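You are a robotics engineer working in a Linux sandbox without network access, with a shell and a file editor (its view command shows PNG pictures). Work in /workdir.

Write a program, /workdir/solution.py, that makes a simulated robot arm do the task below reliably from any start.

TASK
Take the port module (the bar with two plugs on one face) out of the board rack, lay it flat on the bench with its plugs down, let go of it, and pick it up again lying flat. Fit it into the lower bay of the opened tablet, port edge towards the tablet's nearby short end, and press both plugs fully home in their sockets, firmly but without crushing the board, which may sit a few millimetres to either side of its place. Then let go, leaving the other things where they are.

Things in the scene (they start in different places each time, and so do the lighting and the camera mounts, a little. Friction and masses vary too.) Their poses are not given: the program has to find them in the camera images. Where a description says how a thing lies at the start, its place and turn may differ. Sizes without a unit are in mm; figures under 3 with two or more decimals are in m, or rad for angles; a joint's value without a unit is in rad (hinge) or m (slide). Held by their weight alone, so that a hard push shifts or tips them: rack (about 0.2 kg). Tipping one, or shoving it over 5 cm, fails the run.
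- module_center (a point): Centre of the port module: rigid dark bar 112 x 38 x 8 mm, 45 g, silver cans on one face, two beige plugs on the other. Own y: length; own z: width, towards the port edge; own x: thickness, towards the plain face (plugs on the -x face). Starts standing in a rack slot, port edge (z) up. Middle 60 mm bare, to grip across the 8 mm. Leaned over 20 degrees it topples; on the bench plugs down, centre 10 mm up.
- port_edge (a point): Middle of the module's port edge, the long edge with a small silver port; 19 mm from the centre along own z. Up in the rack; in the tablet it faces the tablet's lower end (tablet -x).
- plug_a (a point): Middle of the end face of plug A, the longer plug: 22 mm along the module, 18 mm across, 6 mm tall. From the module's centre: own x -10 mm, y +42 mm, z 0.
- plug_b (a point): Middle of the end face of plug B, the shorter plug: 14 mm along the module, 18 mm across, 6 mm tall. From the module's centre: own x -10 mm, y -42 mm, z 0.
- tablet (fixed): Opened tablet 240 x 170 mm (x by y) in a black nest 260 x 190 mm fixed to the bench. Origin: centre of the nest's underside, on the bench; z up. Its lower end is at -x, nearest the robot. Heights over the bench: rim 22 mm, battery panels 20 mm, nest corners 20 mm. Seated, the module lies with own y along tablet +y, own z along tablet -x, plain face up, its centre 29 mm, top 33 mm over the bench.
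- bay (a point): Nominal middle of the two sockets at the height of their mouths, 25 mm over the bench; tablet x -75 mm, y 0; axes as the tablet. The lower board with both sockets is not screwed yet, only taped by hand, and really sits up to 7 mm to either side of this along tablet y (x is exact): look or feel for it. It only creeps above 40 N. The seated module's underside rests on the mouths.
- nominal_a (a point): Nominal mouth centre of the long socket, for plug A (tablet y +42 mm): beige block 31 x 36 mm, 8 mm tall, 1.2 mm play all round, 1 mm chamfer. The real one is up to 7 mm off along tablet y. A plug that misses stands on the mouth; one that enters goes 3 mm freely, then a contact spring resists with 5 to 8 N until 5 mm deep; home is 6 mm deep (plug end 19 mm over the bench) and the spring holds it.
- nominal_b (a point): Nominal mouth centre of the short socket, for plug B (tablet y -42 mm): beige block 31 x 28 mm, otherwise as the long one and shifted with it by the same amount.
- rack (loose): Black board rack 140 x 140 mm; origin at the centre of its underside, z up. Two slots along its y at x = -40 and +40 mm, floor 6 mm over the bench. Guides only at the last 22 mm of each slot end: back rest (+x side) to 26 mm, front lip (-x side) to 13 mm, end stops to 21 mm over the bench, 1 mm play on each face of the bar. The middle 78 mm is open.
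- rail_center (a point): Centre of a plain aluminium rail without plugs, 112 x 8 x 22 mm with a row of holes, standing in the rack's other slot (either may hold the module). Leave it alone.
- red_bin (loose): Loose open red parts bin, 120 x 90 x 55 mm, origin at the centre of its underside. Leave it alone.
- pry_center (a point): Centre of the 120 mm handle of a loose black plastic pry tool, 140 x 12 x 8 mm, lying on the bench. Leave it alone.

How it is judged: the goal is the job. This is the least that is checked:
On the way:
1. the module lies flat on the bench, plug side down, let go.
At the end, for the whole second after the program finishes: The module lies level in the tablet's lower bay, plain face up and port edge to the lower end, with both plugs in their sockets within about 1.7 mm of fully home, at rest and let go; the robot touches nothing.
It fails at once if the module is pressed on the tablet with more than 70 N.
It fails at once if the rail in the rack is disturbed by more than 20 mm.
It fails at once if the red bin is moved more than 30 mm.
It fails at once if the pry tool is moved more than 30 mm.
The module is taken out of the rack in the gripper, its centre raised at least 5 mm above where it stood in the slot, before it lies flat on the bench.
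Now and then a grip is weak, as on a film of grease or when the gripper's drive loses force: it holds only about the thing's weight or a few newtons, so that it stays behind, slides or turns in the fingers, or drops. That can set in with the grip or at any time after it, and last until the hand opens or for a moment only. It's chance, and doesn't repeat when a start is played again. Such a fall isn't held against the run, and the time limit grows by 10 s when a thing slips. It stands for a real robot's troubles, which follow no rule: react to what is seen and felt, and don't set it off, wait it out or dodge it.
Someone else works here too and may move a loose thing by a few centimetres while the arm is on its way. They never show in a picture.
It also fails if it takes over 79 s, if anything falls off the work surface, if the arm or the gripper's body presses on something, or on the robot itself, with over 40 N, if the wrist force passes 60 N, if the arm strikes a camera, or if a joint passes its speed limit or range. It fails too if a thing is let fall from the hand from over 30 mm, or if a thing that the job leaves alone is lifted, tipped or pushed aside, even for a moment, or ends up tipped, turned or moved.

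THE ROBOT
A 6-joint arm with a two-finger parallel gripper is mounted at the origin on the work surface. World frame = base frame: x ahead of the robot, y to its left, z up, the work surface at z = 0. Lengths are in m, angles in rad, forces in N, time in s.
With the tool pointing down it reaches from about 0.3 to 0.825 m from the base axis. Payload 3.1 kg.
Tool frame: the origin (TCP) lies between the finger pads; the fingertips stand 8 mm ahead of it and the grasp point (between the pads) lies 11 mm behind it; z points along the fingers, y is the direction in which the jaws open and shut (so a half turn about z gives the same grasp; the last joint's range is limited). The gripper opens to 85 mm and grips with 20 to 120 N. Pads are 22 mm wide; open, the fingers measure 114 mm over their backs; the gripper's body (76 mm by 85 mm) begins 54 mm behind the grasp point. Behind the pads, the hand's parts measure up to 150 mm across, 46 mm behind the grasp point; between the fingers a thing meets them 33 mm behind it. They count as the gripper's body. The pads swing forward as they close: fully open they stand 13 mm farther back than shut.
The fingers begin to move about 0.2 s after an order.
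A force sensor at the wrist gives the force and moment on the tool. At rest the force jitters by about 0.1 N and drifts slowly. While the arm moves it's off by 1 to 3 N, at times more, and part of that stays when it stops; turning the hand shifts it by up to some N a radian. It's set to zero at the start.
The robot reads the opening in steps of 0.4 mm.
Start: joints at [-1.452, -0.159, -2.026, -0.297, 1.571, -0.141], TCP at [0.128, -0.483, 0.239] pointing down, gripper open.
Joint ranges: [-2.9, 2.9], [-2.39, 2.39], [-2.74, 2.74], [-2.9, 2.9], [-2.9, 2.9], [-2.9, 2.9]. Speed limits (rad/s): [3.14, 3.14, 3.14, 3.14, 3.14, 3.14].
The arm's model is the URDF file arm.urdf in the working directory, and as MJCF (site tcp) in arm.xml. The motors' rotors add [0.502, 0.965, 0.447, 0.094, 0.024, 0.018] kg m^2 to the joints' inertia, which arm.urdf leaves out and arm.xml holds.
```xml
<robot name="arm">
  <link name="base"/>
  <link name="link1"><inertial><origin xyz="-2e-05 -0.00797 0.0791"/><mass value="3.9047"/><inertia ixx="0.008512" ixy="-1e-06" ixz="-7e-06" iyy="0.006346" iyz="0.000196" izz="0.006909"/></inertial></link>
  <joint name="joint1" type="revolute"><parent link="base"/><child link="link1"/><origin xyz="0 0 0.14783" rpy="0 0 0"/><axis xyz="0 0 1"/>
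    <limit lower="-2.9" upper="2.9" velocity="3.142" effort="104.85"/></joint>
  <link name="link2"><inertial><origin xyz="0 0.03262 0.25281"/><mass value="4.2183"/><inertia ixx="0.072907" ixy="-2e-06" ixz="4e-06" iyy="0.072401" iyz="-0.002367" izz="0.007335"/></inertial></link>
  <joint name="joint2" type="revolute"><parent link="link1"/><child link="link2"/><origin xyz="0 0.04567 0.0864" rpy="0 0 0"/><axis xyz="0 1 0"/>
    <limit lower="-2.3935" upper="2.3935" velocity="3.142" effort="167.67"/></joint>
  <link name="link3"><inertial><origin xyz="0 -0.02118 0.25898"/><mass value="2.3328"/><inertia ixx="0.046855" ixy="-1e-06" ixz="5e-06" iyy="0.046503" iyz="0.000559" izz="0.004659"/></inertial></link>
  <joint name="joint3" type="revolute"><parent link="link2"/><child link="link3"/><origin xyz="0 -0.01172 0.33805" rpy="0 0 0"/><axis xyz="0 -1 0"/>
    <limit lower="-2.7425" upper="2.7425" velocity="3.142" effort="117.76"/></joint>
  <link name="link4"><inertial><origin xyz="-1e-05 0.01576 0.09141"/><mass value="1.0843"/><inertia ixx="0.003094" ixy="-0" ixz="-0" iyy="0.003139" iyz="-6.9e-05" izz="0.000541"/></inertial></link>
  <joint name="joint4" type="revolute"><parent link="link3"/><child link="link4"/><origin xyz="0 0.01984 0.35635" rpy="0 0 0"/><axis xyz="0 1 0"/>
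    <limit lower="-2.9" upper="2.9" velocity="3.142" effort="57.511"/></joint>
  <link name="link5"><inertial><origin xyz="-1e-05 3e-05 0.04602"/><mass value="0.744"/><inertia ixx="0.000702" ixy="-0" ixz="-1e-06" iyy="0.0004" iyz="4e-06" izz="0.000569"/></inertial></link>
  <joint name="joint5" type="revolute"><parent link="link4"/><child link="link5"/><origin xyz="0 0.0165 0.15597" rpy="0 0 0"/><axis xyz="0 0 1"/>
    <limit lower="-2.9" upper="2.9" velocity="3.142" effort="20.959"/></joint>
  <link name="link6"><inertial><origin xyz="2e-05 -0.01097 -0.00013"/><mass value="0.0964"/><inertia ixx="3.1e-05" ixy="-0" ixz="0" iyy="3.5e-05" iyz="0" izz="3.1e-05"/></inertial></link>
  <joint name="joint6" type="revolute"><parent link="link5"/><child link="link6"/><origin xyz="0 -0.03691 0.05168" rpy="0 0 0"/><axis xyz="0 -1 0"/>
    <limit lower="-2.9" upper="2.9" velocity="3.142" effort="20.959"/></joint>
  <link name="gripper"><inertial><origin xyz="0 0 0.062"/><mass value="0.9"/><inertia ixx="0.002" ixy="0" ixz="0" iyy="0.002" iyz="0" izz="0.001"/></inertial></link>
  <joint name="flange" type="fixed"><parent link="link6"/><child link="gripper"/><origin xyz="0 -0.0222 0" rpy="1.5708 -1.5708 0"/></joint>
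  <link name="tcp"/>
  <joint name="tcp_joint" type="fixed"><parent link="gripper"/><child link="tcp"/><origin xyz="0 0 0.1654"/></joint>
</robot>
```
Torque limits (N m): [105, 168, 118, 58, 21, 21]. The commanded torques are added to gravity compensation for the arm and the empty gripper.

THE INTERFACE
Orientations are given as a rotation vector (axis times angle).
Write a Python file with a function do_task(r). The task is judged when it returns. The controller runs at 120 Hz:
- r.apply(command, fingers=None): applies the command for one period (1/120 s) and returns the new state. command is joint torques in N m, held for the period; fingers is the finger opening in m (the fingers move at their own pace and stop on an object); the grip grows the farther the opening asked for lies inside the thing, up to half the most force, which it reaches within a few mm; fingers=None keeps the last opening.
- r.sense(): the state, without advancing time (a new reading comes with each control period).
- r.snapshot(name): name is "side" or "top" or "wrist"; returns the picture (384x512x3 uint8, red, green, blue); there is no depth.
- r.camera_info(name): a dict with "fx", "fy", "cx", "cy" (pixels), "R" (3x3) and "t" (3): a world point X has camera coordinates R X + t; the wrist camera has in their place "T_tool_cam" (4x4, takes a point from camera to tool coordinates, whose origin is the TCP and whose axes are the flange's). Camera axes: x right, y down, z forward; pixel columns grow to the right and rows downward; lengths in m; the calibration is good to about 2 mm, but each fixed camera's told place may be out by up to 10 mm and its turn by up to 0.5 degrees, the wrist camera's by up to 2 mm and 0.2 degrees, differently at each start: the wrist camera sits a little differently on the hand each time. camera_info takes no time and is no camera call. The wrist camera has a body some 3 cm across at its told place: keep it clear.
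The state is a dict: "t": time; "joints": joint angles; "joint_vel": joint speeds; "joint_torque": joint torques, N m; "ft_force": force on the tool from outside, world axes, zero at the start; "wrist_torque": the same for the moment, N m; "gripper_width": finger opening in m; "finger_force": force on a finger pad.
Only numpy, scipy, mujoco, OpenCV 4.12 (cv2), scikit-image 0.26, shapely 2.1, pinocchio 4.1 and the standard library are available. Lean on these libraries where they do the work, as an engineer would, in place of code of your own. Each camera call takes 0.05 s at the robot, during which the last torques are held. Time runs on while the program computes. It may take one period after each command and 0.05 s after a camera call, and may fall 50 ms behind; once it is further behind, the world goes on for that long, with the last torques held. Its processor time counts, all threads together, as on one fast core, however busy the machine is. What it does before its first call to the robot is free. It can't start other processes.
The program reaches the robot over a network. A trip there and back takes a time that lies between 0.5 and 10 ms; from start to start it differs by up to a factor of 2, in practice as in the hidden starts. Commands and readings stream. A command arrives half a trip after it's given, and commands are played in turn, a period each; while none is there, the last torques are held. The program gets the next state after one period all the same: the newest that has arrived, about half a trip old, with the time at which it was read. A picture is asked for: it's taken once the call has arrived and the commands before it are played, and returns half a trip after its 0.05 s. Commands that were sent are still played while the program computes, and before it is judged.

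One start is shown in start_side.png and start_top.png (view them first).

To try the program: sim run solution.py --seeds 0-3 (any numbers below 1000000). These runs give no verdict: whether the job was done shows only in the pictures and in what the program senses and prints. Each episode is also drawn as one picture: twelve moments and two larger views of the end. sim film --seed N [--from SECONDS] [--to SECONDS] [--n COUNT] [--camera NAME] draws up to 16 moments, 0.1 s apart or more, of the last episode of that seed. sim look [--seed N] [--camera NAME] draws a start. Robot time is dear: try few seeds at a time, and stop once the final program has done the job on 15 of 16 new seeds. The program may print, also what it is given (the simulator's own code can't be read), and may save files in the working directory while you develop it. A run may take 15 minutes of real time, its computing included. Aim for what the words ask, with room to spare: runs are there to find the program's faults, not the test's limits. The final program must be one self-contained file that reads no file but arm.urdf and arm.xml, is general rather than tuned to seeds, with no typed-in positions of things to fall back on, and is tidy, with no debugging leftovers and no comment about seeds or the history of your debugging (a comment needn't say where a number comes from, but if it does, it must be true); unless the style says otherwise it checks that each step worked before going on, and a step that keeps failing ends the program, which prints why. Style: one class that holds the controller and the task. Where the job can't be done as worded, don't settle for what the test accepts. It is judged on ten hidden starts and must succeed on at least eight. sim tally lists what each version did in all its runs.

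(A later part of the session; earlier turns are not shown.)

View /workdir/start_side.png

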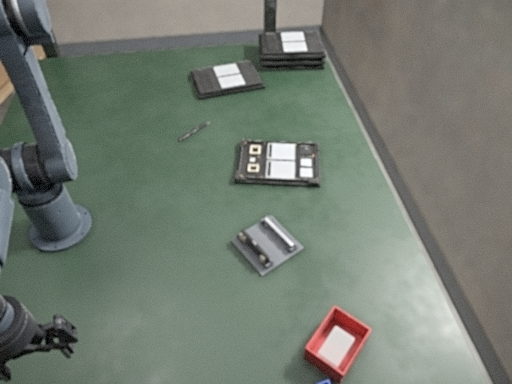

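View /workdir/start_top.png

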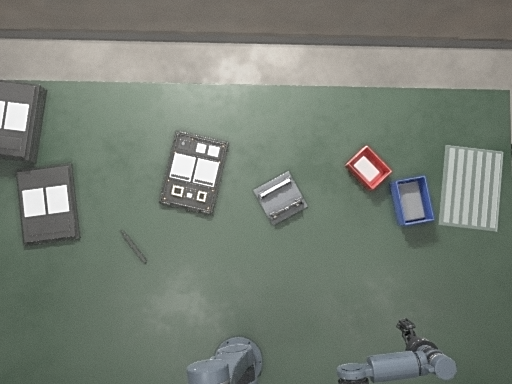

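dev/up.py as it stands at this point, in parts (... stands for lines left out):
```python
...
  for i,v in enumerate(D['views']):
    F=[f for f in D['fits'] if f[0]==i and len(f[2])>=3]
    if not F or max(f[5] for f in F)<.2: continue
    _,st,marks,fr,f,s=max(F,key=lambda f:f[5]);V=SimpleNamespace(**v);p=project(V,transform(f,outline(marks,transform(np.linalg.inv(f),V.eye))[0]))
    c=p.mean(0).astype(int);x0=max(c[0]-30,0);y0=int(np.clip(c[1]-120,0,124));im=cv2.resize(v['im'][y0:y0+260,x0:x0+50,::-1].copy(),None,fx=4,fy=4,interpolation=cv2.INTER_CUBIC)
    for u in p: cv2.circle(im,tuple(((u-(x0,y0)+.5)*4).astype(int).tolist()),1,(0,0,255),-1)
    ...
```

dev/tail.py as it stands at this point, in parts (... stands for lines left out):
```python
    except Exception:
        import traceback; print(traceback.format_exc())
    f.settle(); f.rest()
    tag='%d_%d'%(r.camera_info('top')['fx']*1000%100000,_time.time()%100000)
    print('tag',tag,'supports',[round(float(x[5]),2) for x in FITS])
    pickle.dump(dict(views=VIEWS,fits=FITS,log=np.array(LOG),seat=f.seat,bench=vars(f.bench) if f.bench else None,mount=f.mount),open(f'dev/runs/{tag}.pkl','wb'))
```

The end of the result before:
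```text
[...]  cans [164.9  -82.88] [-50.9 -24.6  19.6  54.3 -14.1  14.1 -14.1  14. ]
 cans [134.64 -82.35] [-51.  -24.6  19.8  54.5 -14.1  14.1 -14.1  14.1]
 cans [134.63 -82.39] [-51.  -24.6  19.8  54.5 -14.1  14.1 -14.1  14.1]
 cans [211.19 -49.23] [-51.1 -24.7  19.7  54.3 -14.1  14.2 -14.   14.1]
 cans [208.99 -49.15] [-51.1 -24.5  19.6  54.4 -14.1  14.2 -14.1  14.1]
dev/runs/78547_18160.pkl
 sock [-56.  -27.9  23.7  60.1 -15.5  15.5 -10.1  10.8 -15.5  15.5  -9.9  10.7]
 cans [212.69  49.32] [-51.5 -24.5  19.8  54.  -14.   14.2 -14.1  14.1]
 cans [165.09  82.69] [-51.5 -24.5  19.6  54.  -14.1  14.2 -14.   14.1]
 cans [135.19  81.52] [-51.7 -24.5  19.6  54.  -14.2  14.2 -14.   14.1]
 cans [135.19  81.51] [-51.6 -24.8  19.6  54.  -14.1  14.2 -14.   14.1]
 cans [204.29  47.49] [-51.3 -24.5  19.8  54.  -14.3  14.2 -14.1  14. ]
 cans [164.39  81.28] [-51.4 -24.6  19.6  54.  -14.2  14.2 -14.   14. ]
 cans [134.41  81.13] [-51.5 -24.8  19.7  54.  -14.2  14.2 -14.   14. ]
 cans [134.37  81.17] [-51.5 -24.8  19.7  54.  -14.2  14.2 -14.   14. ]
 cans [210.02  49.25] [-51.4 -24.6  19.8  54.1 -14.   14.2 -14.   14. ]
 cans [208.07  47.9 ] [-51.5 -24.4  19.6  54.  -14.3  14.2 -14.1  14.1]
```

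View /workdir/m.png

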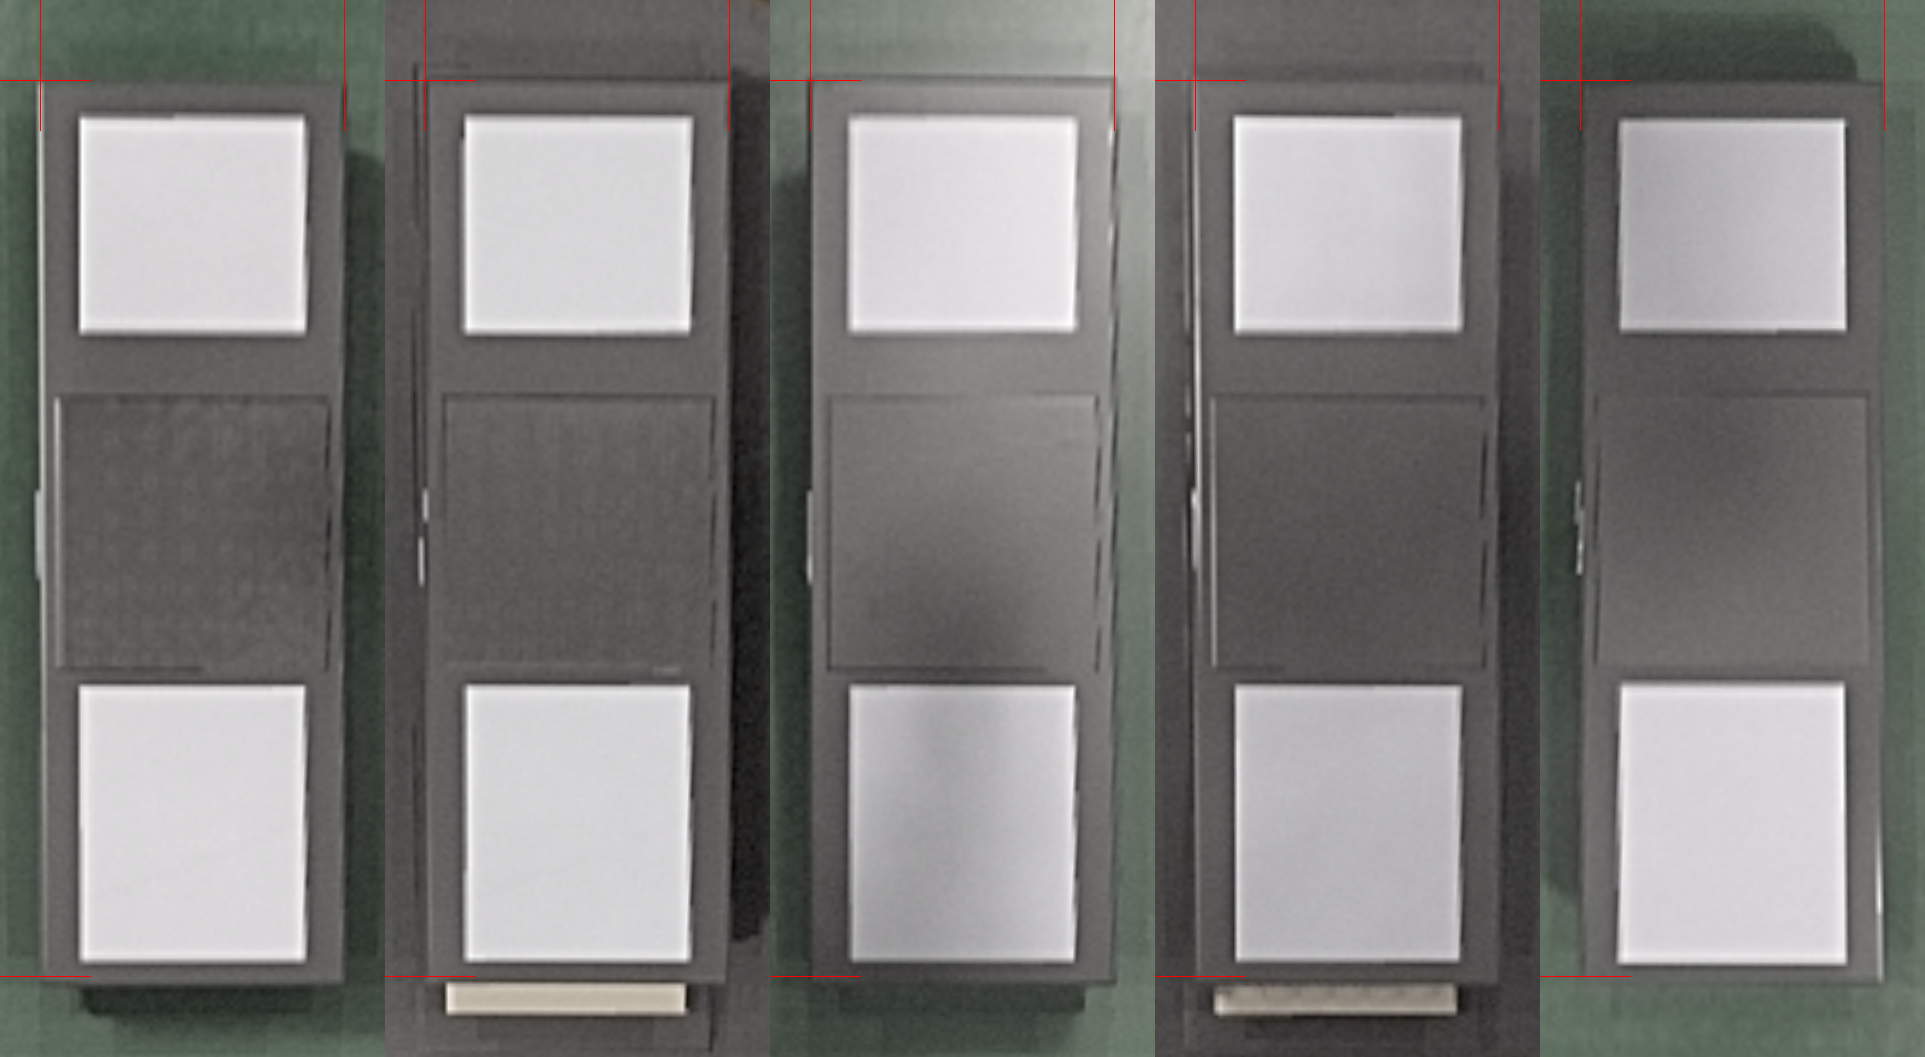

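```bash
cd /workdir; cat > dev/edit1.py <<'E'
import re
s=open('solution.py').read()
def rep(a,b):
    global s
    assert s.count(a)==1,(s.count(a),a);s=s.replace(a,b)
def between(a,b,new):
    global s
    i=s.index(a);j=s.index(b,i);s=s[:i]+new+s[j:]
rep('import itertools\n','')
between('FRICTION = ','JOINT_SPEED','''FRICTION = np.array([3.6, 5.5, 6.3, 2.85, 0.75, 0.85])
FRICTION_PER_LOAD = np.array([0, 0.165, 0.09, 0, 0, 0])
FRICTION_SPEED = np.array([8, 1, 1, 2, 8, 8]) * 1e-3        # speed and error at which friction is
FRICTION_ERROR = np.array([1.3, 3, 3, 1.5, 1.1, 1.1]) * 1e-3  # mostly made up for
SIDEWAYS_GIVE = 1.0 * MM    # m/s per N of sideways force in contact
''')
rep('np.tanh((speed + FRICTION_PULL * error) / 0.008)','np.tanh(speed / FRICTION_SPEED + error / FRICTION_ERROR)')
between('# Marks are boxes','# Sketches show','')
between('HALF_TURN = ','HALF_TURN = ','''def rectangle(centre, size, mix, points=(8, 8), without=None):
    """Marks along the edges of a flat rectangle (mm) that is brighter than its surroundings.

    A mark is a row of: point, direction of the edge, direction to the bright side, and the mix
    of channels that shows it.  points is the number of marks on an edge along each of the two
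    axes; without names an edge to leave out, by its outward direction.
    """
    centre, half, axes = np.array(centre) * MM, np.array(size) * MM / 2, np.eye(3)
    first, second = np.flatnonzero(half)
    rows = []
    for along, across, count in ((first, second, points[0]), (second, first, points[1])):
        for outward in (axes[across], -axes[across]):
            if tuple(outward) != without:
                rows += [np.r_[centre + half[across] * outward + s * axes[along], axes[along], -outward, mix]
                         for s in np.linspace(-1, 1, count) * (half[along] - 0.8 * MM)]
    return np.array(rows)


BRIGHT, BRIGHT_BEIGE = (1, 0, 0), (0.4, 1, 0)
SOCKETS = np.r_[rectangle((0, 42, 0), (30.8, 36.4, 0), BRIGHT), rectangle((0, -42, 0), (30.8, 28.4, 0), BRIGHT)]
# Only the cans' ends tell the module's two ends apart, so they get more marks.
CANS = np.r_[rectangle((4.4, 36, 0), (0, 34.2, 28), BRIGHT, (7, 14)),
             rectangle((4.4, -38, 0), (0, 26.2, 28), BRIGHT, (7, 14))]
PLUG_ENDS = np.r_[rectangle((-10, 42, 0), (0, 22, 18), BRIGHT_BEIGE),
                  rectangle((-10, -42, 0), (0, 14, 18), BRIGHT_BEIGE)]
PLUG_SIDES_AND_PORT = np.r_[rectangle((-8, 42, 9), (4, 22, 0), BRIGHT_BEIGE, (5, 10), without=(1, 0, 0)),
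                            rectangle((-8, -42, 9), (4, 14, 0), BRIGHT_BEIGE, (5, 10), without=(1, 0, 0)),
                            rectangle((0, 0, 19.3), (5.2, 11.2, 0), BRIGHT, (4, 6))]

''')
rep('marks=PLUGS + PORT','marks=PLUG_SIDES_AND_PORT');rep('marks=PLUGS,','marks=PLUG_ENDS,')
rep('GREY, WARM, GREEN = range(3)\n','')
between('def outline(','def fit_marks','')
between('    for reach in reaches:','        offsets = np.arange','''    points, along, brightward, mix = np.hsplit(marks, 4)
    index = np.arange(len(marks))
    for reach in reaches:
        frame = moved(change)
        pixels, ahead, beside = (project(view, transform(frame, points + MM * direction))
                                 for direction in (0, along, brightward))
        normal = (ahead - pixels)[:, ::-1] * (1, -1)
        normal *= np.sign((normal * (beside - pixels)).sum(1, keepdims=True))
        normal /= np.maximum(np.linalg.norm(normal, axis=1, keepdims=True), 1e-9)

''')
rep('        index = np.arange(len(points))\n','')
rep('profile = profile[index, :, channel]','profile = (profile * mix[:, None]).sum(2)')
rep('seen.sum() < 12','seen.sum() < 10')
rep('''            mujoco.mj_comPos(self.model, self.data)
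            mujoco.mj_jacSite(self.model, self.data, jacobian[:3], jacobian[3:], 0)
''','''            jacobian = self.jacobian(joints)
''')
rep('''        jacobian = np.zeros((6, 6))
        for _''','''        for _''')
rep('''    def tool(self):''','''    def jacobian(self, joints):
        self.forward(joints)
        mujoco.mj_comPos(self.model, self.data)
        jacobian = np.zeros((6, 6))
        mujoco.mj_jacSite(self.model, self.data, jacobian[:3], jacobian[3:], 0)
        return jacobian

    def tool(self):''')
between('    def follow(','    def set_fingers','''    @staticmethod
    def samples(path, progress):
        """Joint angles, speeds and accelerations for each period, one per value of progress."""
        joints = path(progress)
        speeds = np.gradient(joints, DT, axis=0)
        return zip(joints, speeds, np.gradient(speeds, DT, axis=0))

    def move(self, target):
        """A smooth move through free space."""
        self.rest()
        path, length = self.path_to(target)
        travel = np.abs(path(np.linspace(0, 1, 20), 1)).max()
        acceleration = 0.7 if self.held_width else 1.2
        duration = max(0.45, np.sqrt(5.8 * length / acceleration), 1.875 * travel / JOINT_SPEED,
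                       np.sqrt(5.8 * travel / 5.0))
        x = np.linspace(0, 1, round(duration / DT))
        for sample in self.samples(path, 10 * x ** 3 - 15 * x ** 4 + 6 * x ** 5):
            self.tick(*sample)

    def feel(self, target, speed, limit):
        """Move slowly down to target, giving way sideways.  Stops with True if the force rises by limit."""
        self.settle()
        self.rest()
        zero = self.force.copy()
        path, length = self.path_to(target)
        progress = np.cumsum(np.convolve(np.ones(max(2, round(length / speed / DT))), np.hanning(16)))
        sideways = np.linalg.inv(self.jacobian(self.reference))[:, :2]
        given = np.zeros(2)
        for joints, joint_speed, acceleration in self.samples(path, progress / progress[-1]):
            push = self.force - zero
            if push[2] > limit or np.linalg.norm(push) > limit + 12:
                self.reference = np.array(self.state["joints"])
                self.integral[:] = 0
                return True
            give = SIDEWAYS_GIVE * (push[:2] - np.clip(push[:2], -2.5, 2.5))
            given = np.clip(given + give * DT, -0.003, 0.003)
            self.tick(joints + sideways @ given, joint_speed + sideways @ give, acceleration)
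        return False

''')
between('        busy = ','        return tablet, rack','''        self.bench = SimpleNamespace(grid=grid, step=step, tablet=tablet, rack=rack)
        clutter = ((np.linalg.norm(sharp, axis=2) > 7) & (self.gap_to(tablet, TABLET_HALF, grid) > 0.03)
                   & (self.gap_to(rack, RACK_HALF, grid) > 0.03))
        clutter = remove_small_objects(clutter, max_size=10, connectivity=2)
        self.bench.clearance = step * cv2.distanceTransform((~clutter).astype(np.uint8), cv2.DIST_L2, 5)
''')
rep('import Rotation\n','import Rotation\nfrom skimage.morphology import remove_small_objects\n')
rep('FINGERTIP = ','TABLET_HALF, RACK_HALF = (0.13, 0.095), (0.07, 0.07)\nFINGERTIP = ')
between('        def to_rack(','        spots = bench','''        def to_rack(points):
            return self.gap_to(bench.rack, RACK_HALF, points)

        def to_tablet(points):
            return self.gap_to(bench.tablet, TABLET_HALF, points)

        def room(points):
            """Loose things may be moved meanwhile, so they get a wider berth than the tablet."""
            return np.minimum.reduce([to_clutter(points) - 0.03, to_rack(points) - 0.02, to_tablet(points)])

''')
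between('        cost = ','        return spots[cost','''        cost = (20 * np.maximum(0.10 - to_clutter(np.r_[way_in, way_out]), 0).mean(0)
                + 0.5 * np.maximum(np.linalg.norm(spots, axis=1) - 0.6, 0))
        for way in (way_in, way_out):
            over_things = (np.minimum(to_rack(way), to_tablet(way)) < 0.03).mean(0)
            cost += np.linalg.norm(way[-1] - way[0], axis=1) * (1 + 2 * over_things)
''')
between('    def spot_module','    def measure_in_hand','''    def spot_module(self, view, centre, radius, expected):
        """Search a picture for the module, lying in any way.  Returns (way, pose) or None."""
        best, best_support = None, 0.7
        guesses = [(way, z) for way in (UPRIGHT, FLAT, PLUGS_UP) for z in way.heights]
        for way, z in sorted(guesses, key=lambda guess: (guess[0] is not expected, abs(guess[1] - centre[2]))):
            matches = match_sketch(view, way.sketch, (*centre[:2], z + way.sketch_z), radius, 2 * MM,
                                   np.radians(np.arange(0, 360, 5)), count=4)
            for frame in (frame for score, frame in matches if score > 0.3):
                found, support = self.refit_module(view, way, at_height(frame, z) @ way.attitude)
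                if support > best_support and 0 < found[2, 3] < 0.06:
                    best, best_support = (way, found), support
            if best_support > 0.8:
                break
        return best

    def find_module(self, expected, guess, last_seen):
        """Look for the module where it should be, then more widely and back to where it was last."""
        here, there = guess[:3, 3], last_seen[:3, 3]
        for point, distance, radius in ((here, 0.21, 0.06), (here, 0.32, 0.13), ((here + there) / 2, 0.30, 0.13),
                                        (here + (0.03, 0.06, 0), 0.27, 0.12), (there - (0, 0.04, 0), 0.27, 0.12)):
            found = self.spot_module(self.look_at(point, heading_of(guess), distance), point, radius, expected)
            if found:
                return found
            self.opening = 0.085
        raise RuntimeError("the module is nowhere to be seen")

''')
between('        if way is UPRIGHT:\n            found','        shift = ','''        if way is UPRIGHT:
            in_sight = transform(np.linalg.inv(grasp), way.marks[:, :3])[:, 0] > -0.02
            found, support = fit_marks(view, expected, way.marks[in_sight], (0.003, 0.003, 0.001, 0.01, 1e-4, 1e-4))
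            square = support > 0.4
        else:
            found, support = fit_marks(view, expected, way.marks, (0.003, 0.01, 0.003, 0.02, 1e-4, 0.05))
            square = support > 0.6
''')
rep('if support < 0.5:','if support < 0.55:')
between('        blocked = ','        grasp = np.linalg.inv(module)','''        if self.feel(grasp, 0.05, 9.0) and np.linalg.norm((self.tool() - grasp)[:3, 3]) > 0.005:
            self.say("the way down is blocked")
            self.move(grasp @ pose((0, 0, -way.hover)))
            return module, None
        if not self.grip(way.width):
            self.say("no firm grip")
            self.let_go(way)
            return module, None
''')
rep('self.set_fingers(way.width + 0.016)','self.set_fingers(min(0.085, max(way.width, self.state["gripper_width"]) + 0.016))')
rep('raised(home, -0.004), 0.010, 22.0','raised(home, -0.003), 0.016, 20.0')
rep('raised(home, -0.008), 0.010, PRESS_FORCE','raised(home, -0.008), 0.008, PRESS_FORCE')
rep('''        laid = pressed = False
''','''        last_seen, laid, pressed = module, False, False
''')
rep('''self.find_module(way, module)
''','''self.find_module(way, module, last_seen)
            last_seen = module
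''')
open('solution.py','w').write(s)
E
python dev/edit1.py
sed -i 's/outline(marks,transform(np.linalg.inv(f),V.eye))\[0\]/marks[:,:3]/' dev/show.py dev/up.py
sed -i "s/tag='%d_%d'%(r.camera_info('top')\['fx'\]\*1000%100000,_time.time()%100000)/tag='%05d_%d'%(r.camera_info('top')['t'][0]*1e6%100000,_time.time()%100000)/" dev/tail.py
mkdir dev/old; mv dev/runs/* dev/old; python dev/ttop.py > /dev/null; cp m.png m2.png; bash dev/go.sh 5-8; for f in dev/runs/*; do python dev/show.py $(basename $f .pkl); echo; done
```

View /workdir/p.png

View /workdir/m2.png

```text
seed 5: ran (33.78 s, 1.21 s of it while the program computed)
  peaks (forces smoothed over 0.04 s; joint_speed as a share of its limit): {'wrist_N': 26.72, 'joint_speed': 0.64}
  printed:
      3.3 s  sockets at [0.5281 0.1734], edge support 1.00
     12.1 s  laid the module down
     19.0 s  the module stayed behind
     27.1 s  plugs pushed in, -0.7 mm short of home
     31.6 s  pressed, -0.2 mm short of home
     32.2 s  the module is seated
    tag 99511_18508 supports [1.0, 0.97, 0.83, 0.87, 0.7, 1.0, 0.62, 0.5, 0.5, 1.0, 1.0, 0.62, 0.5, 0.19, 1.0, 0.92, 0.92, 1.0, 0.64, 0.38, 0.36, 1.0, 0.6, 0.19, 0.33]
seed 6: ran (26.27 s, 1.04 s of it while the program computed)
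  peaks (forces smoothed over 0.04 s; joint_speed as a share of its limit): {'wrist_N': 26.3, 'joint_speed': 0.67}
  printed:
      3.5 s  sockets at [0.4936 0.2268], edge support 1.00
     12.4 s  laid the module down
     19.6 s  plugs pushed in, -0.9 mm short of home
     24.0 s  pressed, -0.2 mm short of home
     24.7 s  the module is seated
    tag 71006_18487 supports [1.0, 1.0, 1.0, 0.78, 1.0, 0.62, 0.14, 0.13, 1.0, 1.0, 1.0, 1.0, 0.56, 0.38, 0.44, 1.0, 0.62, 0.37, 0.38]
seed 7: ran (32.37 s, 2.0 s of it while the program computed)
  peaks (forces smoothed over 0.04 s; joint_speed as a share of its limit): {'wrist_N': 26.9, 'joint_speed': 0.64}
  printed:
      4.4 s  sockets at [0.4459 0.1709], edge support 1.00
     16.2 s  laid the module down
     25.4 s  plugs pushed in, -0.8 mm short of home
     29.9 s  pressed, -0.2 mm short of home
     30.8 s  the module is seated
    tag 91046_18494 supports [1.0, 0.25, 0.0, 0.1, 0.12, 0.19, 0.0, 0.0, 0.18, 0.56, 0.27, 0.11, 0.4, 0.62, 0.32, 1.0, 0.25, 1.0, 0.55, 1.0, 0.7, 0.15, 0.5, 1.0, 1.0, 1.0, 1.0, 0.62, 0.14, 0.43, 1.0, 0.64, 0.15, 0.35]
seed 8: ran (27.43 s, 1.05 s of it while the program computed)
  peaks (forces smoothed over 0.04 s; joint_speed as a share of its limit): {'wrist_N': 26.42, 'joint_speed': 0.64}
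  printed:
      3.5 s  sockets at [0.4054 0.1575], edge support 1.00
     12.5 s  laid the module down
     20.0 s  plugs pushed in, -0.9 mm short of home
     24.8 s  pressed, -0.2 mm short of home
     25.9 s  the module is seated
    tag 63534_18489 supports [1.0, 1.0, 0.98, 0.75, 1.0, 0.62, 0.5, 0.5, 1.0, 1.0, 1.0, 1.0, 0.64, 0.5, 0.14, 1.0, 0.62, 0.5, 0.5]
seed 5 drawn, picture: /workdir/pics/film_14_5.png
seed 6 drawn, picture: /workdir/pics/film_14_6.png
seed 7 drawn, picture: /workdir/pics/film_14_7.png
seed 8 drawn, picture: /workdir/pics/film_14_8.png
4 run
1 3.5 [1.0] [405.42 157.5   26.26] hd 7.26 pitch 0.0 tool [40.24 -0.85 53.67]
2 5.2 [1.0] [ 597.8  -311.66   25.14] hd -20.23 pitch -0.2 tool [39.4  -1.52 75.96]
3 6.0 [0.98] [ 597.74 -311.67   24.74] hd -20.18 pitch -0.1 tool [ 0.23 -1.21 45.69]
4 8.1 [0.75] [ 598.52 -312.36   60.3 ] hd -20.18 pitch -0.1 tool [-0.26  0.24 13.11]
5 13.5 [1.0, 0.62, 0.5, 0.5] [ 532.62 -116.24    9.21] hd -101.67 pitch -0.8 tool [35.85  8.72 77.05]
6 14.5 [1.0] [ 532.57 -116.07    9.18] hd -101.62 pitch -0.5 tool [-0.94 -1.49 31.76]
7 16.5 [1.0] [ 532.95 -116.99   46.66] hd -101.66 pitch -0.4 tool [-0.64  0.52  1.75]
8 18.2 [1.0] [405.71 158.48  46.24] hd 7.53 pitch -0.5 tool [-0.62  0.39  1.73]
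9 21.9 [1.0, 0.64, 0.5, 0.14] [405.88 157.4   28.4 ] hd 7.3 pitch -0.4 tool [35.51  0.88 76.23]
10 25.9 [1.0, 0.62, 0.5, 0.5] [406.66 157.66  28.44] hd 7.27 pitch -0.6 tool [36.52  1.04 75.64]

1 3.5 [1.0] [493.61 226.83  27.18] hd -3.09 pitch 0.0 tool [42.32  4.71 52.77]
2 5.1 [1.0] [ 655.98 -176.16   25.31] hd -10.56 pitch -0.1 tool [41.41  0.63 76.74]
3 5.9 [1.0] [ 656.07 -176.19   24.82] hd -10.54 pitch -0.2 tool [ 0.25 -1.08 45.64]
4 8.0 [0.78] [ 658.17 -176.12   61.7 ] hd -10.53 pitch -0.1 tool [ 0.6   1.36 11.64]
5 13.4 [1.0, 0.62, 0.14, 0.13] [448.95 -65.53   9.36] hd -98.09 pitch -0.4 tool [35.46  5.68 77.83]
6 14.4 [1.0] [448.81 -65.68   9.23] hd -98.05 pitch -0.3 tool [-0.86 -0.55 31.35]
7 16.3 [1.0] [448.8  -67.82  46.14] hd -97.78 pitch -0.4 tool [0.16 1.79 1.17]
8 18.1 [1.0] [495.57 227.46  46.1 ] hd -2.6 pitch -0.6 tool [0.13 1.67 1.33]
9 21.1 [1.0, 0.56, 0.38, 0.44] [494.65 226.55  28.56] hd -3.19 pitch -0.5 tool [35.56  0.82 77.59]
10 24.7 [1.0, 0.62, 0.37, 0.38] [494.8  226.58  28.34] hd -3.08 pitch -0.5 tool [35.1   1.38 76.34]

1 4.4 [1.0] [445.86 170.92  26.27] hd -6.73 pitch 0.0 tool [42.39 -2.38 53.58]
2 5.9 [0.25, 0.0, 0.1, 0.12, 0.19, 0.0, 0.0, 0.18, 0.56, 0.27, 0.11, 0.4] [ 631.05 -225.48    5.35] hd 83.23 pitch 5.3 tool [-17.    52.16  95.81]
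3 8.0 [0.62, 0.32, 1.0, 0.25] [ 576.72 -167.68   28.34] hd -3.99 pitch 0.9 tool [ 11.39  -5.86 182.52]
4 9.5 [1.0] [ 576.68 -168.29   25.23] hd -3.89 pitch -0.3 tool [-0.3  -0.12 47.14]
5 11.9 [0.55] [ 577.5  -167.46   58.91] hd -3.9 pitch -0.2 tool [ 0.76  0.39 13.81]
6 17.2 [1.0, 0.7, 0.15, 0.5] [ 412.39 -113.54    9.15] hd -105.44 pitch -0.8 tool [35.01  5.65 77.15]
7 18.3 [1.0] [ 412.23 -113.61    9.17] hd -105.45 pitch -0.6 tool [-0.97  1.   31.39]
8 20.2 [1.0] [ 412.2  -114.27   46.  ] hd -105.39 pitch -0.7 tool [0.09 0.56 1.21]
9 21.9 [1.0] [446.29 171.66  46.14] hd -6.32 pitch -0.6 tool [0.03 0.65 1.22]
10 27.0 [1.0, 0.62, 0.14, 0.43] [446.94 170.71  28.07] hd -6.7 pitch -1.2 tool [35.74  0.83 77.1 ]
11 30.8 [1.0, 0.64, 0.15, 0.35] [447.11 170.72  28.08] hd -6.75 pitch -1.0 tool [36.78 -0.89 76.27]

1 3.3 [1.0] [528.07 173.39  24.98] hd -5.42 pitch 0.0 tool [38.7   1.24 54.42]
2 4.8 [0.97] [ 526.72 -180.11   25.35] hd -32.24 pitch 0.3 tool [34.54  4.11 74.33]
3 5.8 [0.83] [ 529.65 -176.74   32.5 ] hd -32.21 pitch 2.1 tool [ 3.41  0.65 36.94]
4 6.3 [0.87] [ 528.84 -177.12   31.84] hd -32.15 pitch 2.0 tool [-0.78 -1.04 45.06]
5 8.3 [0.7] [ 530.27 -176.97   60.25] hd -32.14 pitch 2.3 tool [ 1.24  0.76 12.34]
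6 13.1 [1.0, 0.62, 0.5, 0.5] [ 671.31 -214.53    9.15] hd -108.11 pitch -0.7 tool [32.05 13.15 75.51]
7 16.9 [1.0] [ 671.04 -214.47    8.88] hd -108.05 pitch -0.6 tool [-0.8   2.27 32.03]
8 20.4 [1.0, 0.62, 0.5, 0.19] [ 669.55 -215.26    9.04] hd -108.12 pitch -0.8 tool [32.6   1.58 76.93]
9 21.7 [1.0] [ 669.47 -215.23    9.29] hd -108.09 pitch -0.3 tool [-1.31 -0.13 32.3 ]
10 23.7 [0.92] [ 669.28 -217.26   47.01] hd -108.25 pitch -0.3 tool [-0.4   1.6   1.47]
11 25.7 [0.92] [529.87 173.57  46.34] hd -5.44 pitch -0.2 tool [-0.21  1.6   1.3 ]
12 28.6 [1.0, 0.64, 0.38, 0.36] [529.24 173.3   28.26] hd -5.43 pitch -0.6 tool [35.17  1.14 75.79]
13 32.2 [1.0, 0.6, 0.19, 0.33] [529.27 173.23  27.91] hd -5.48 pitch -0.9 tool [34.84  1.32 74.3 ]
```

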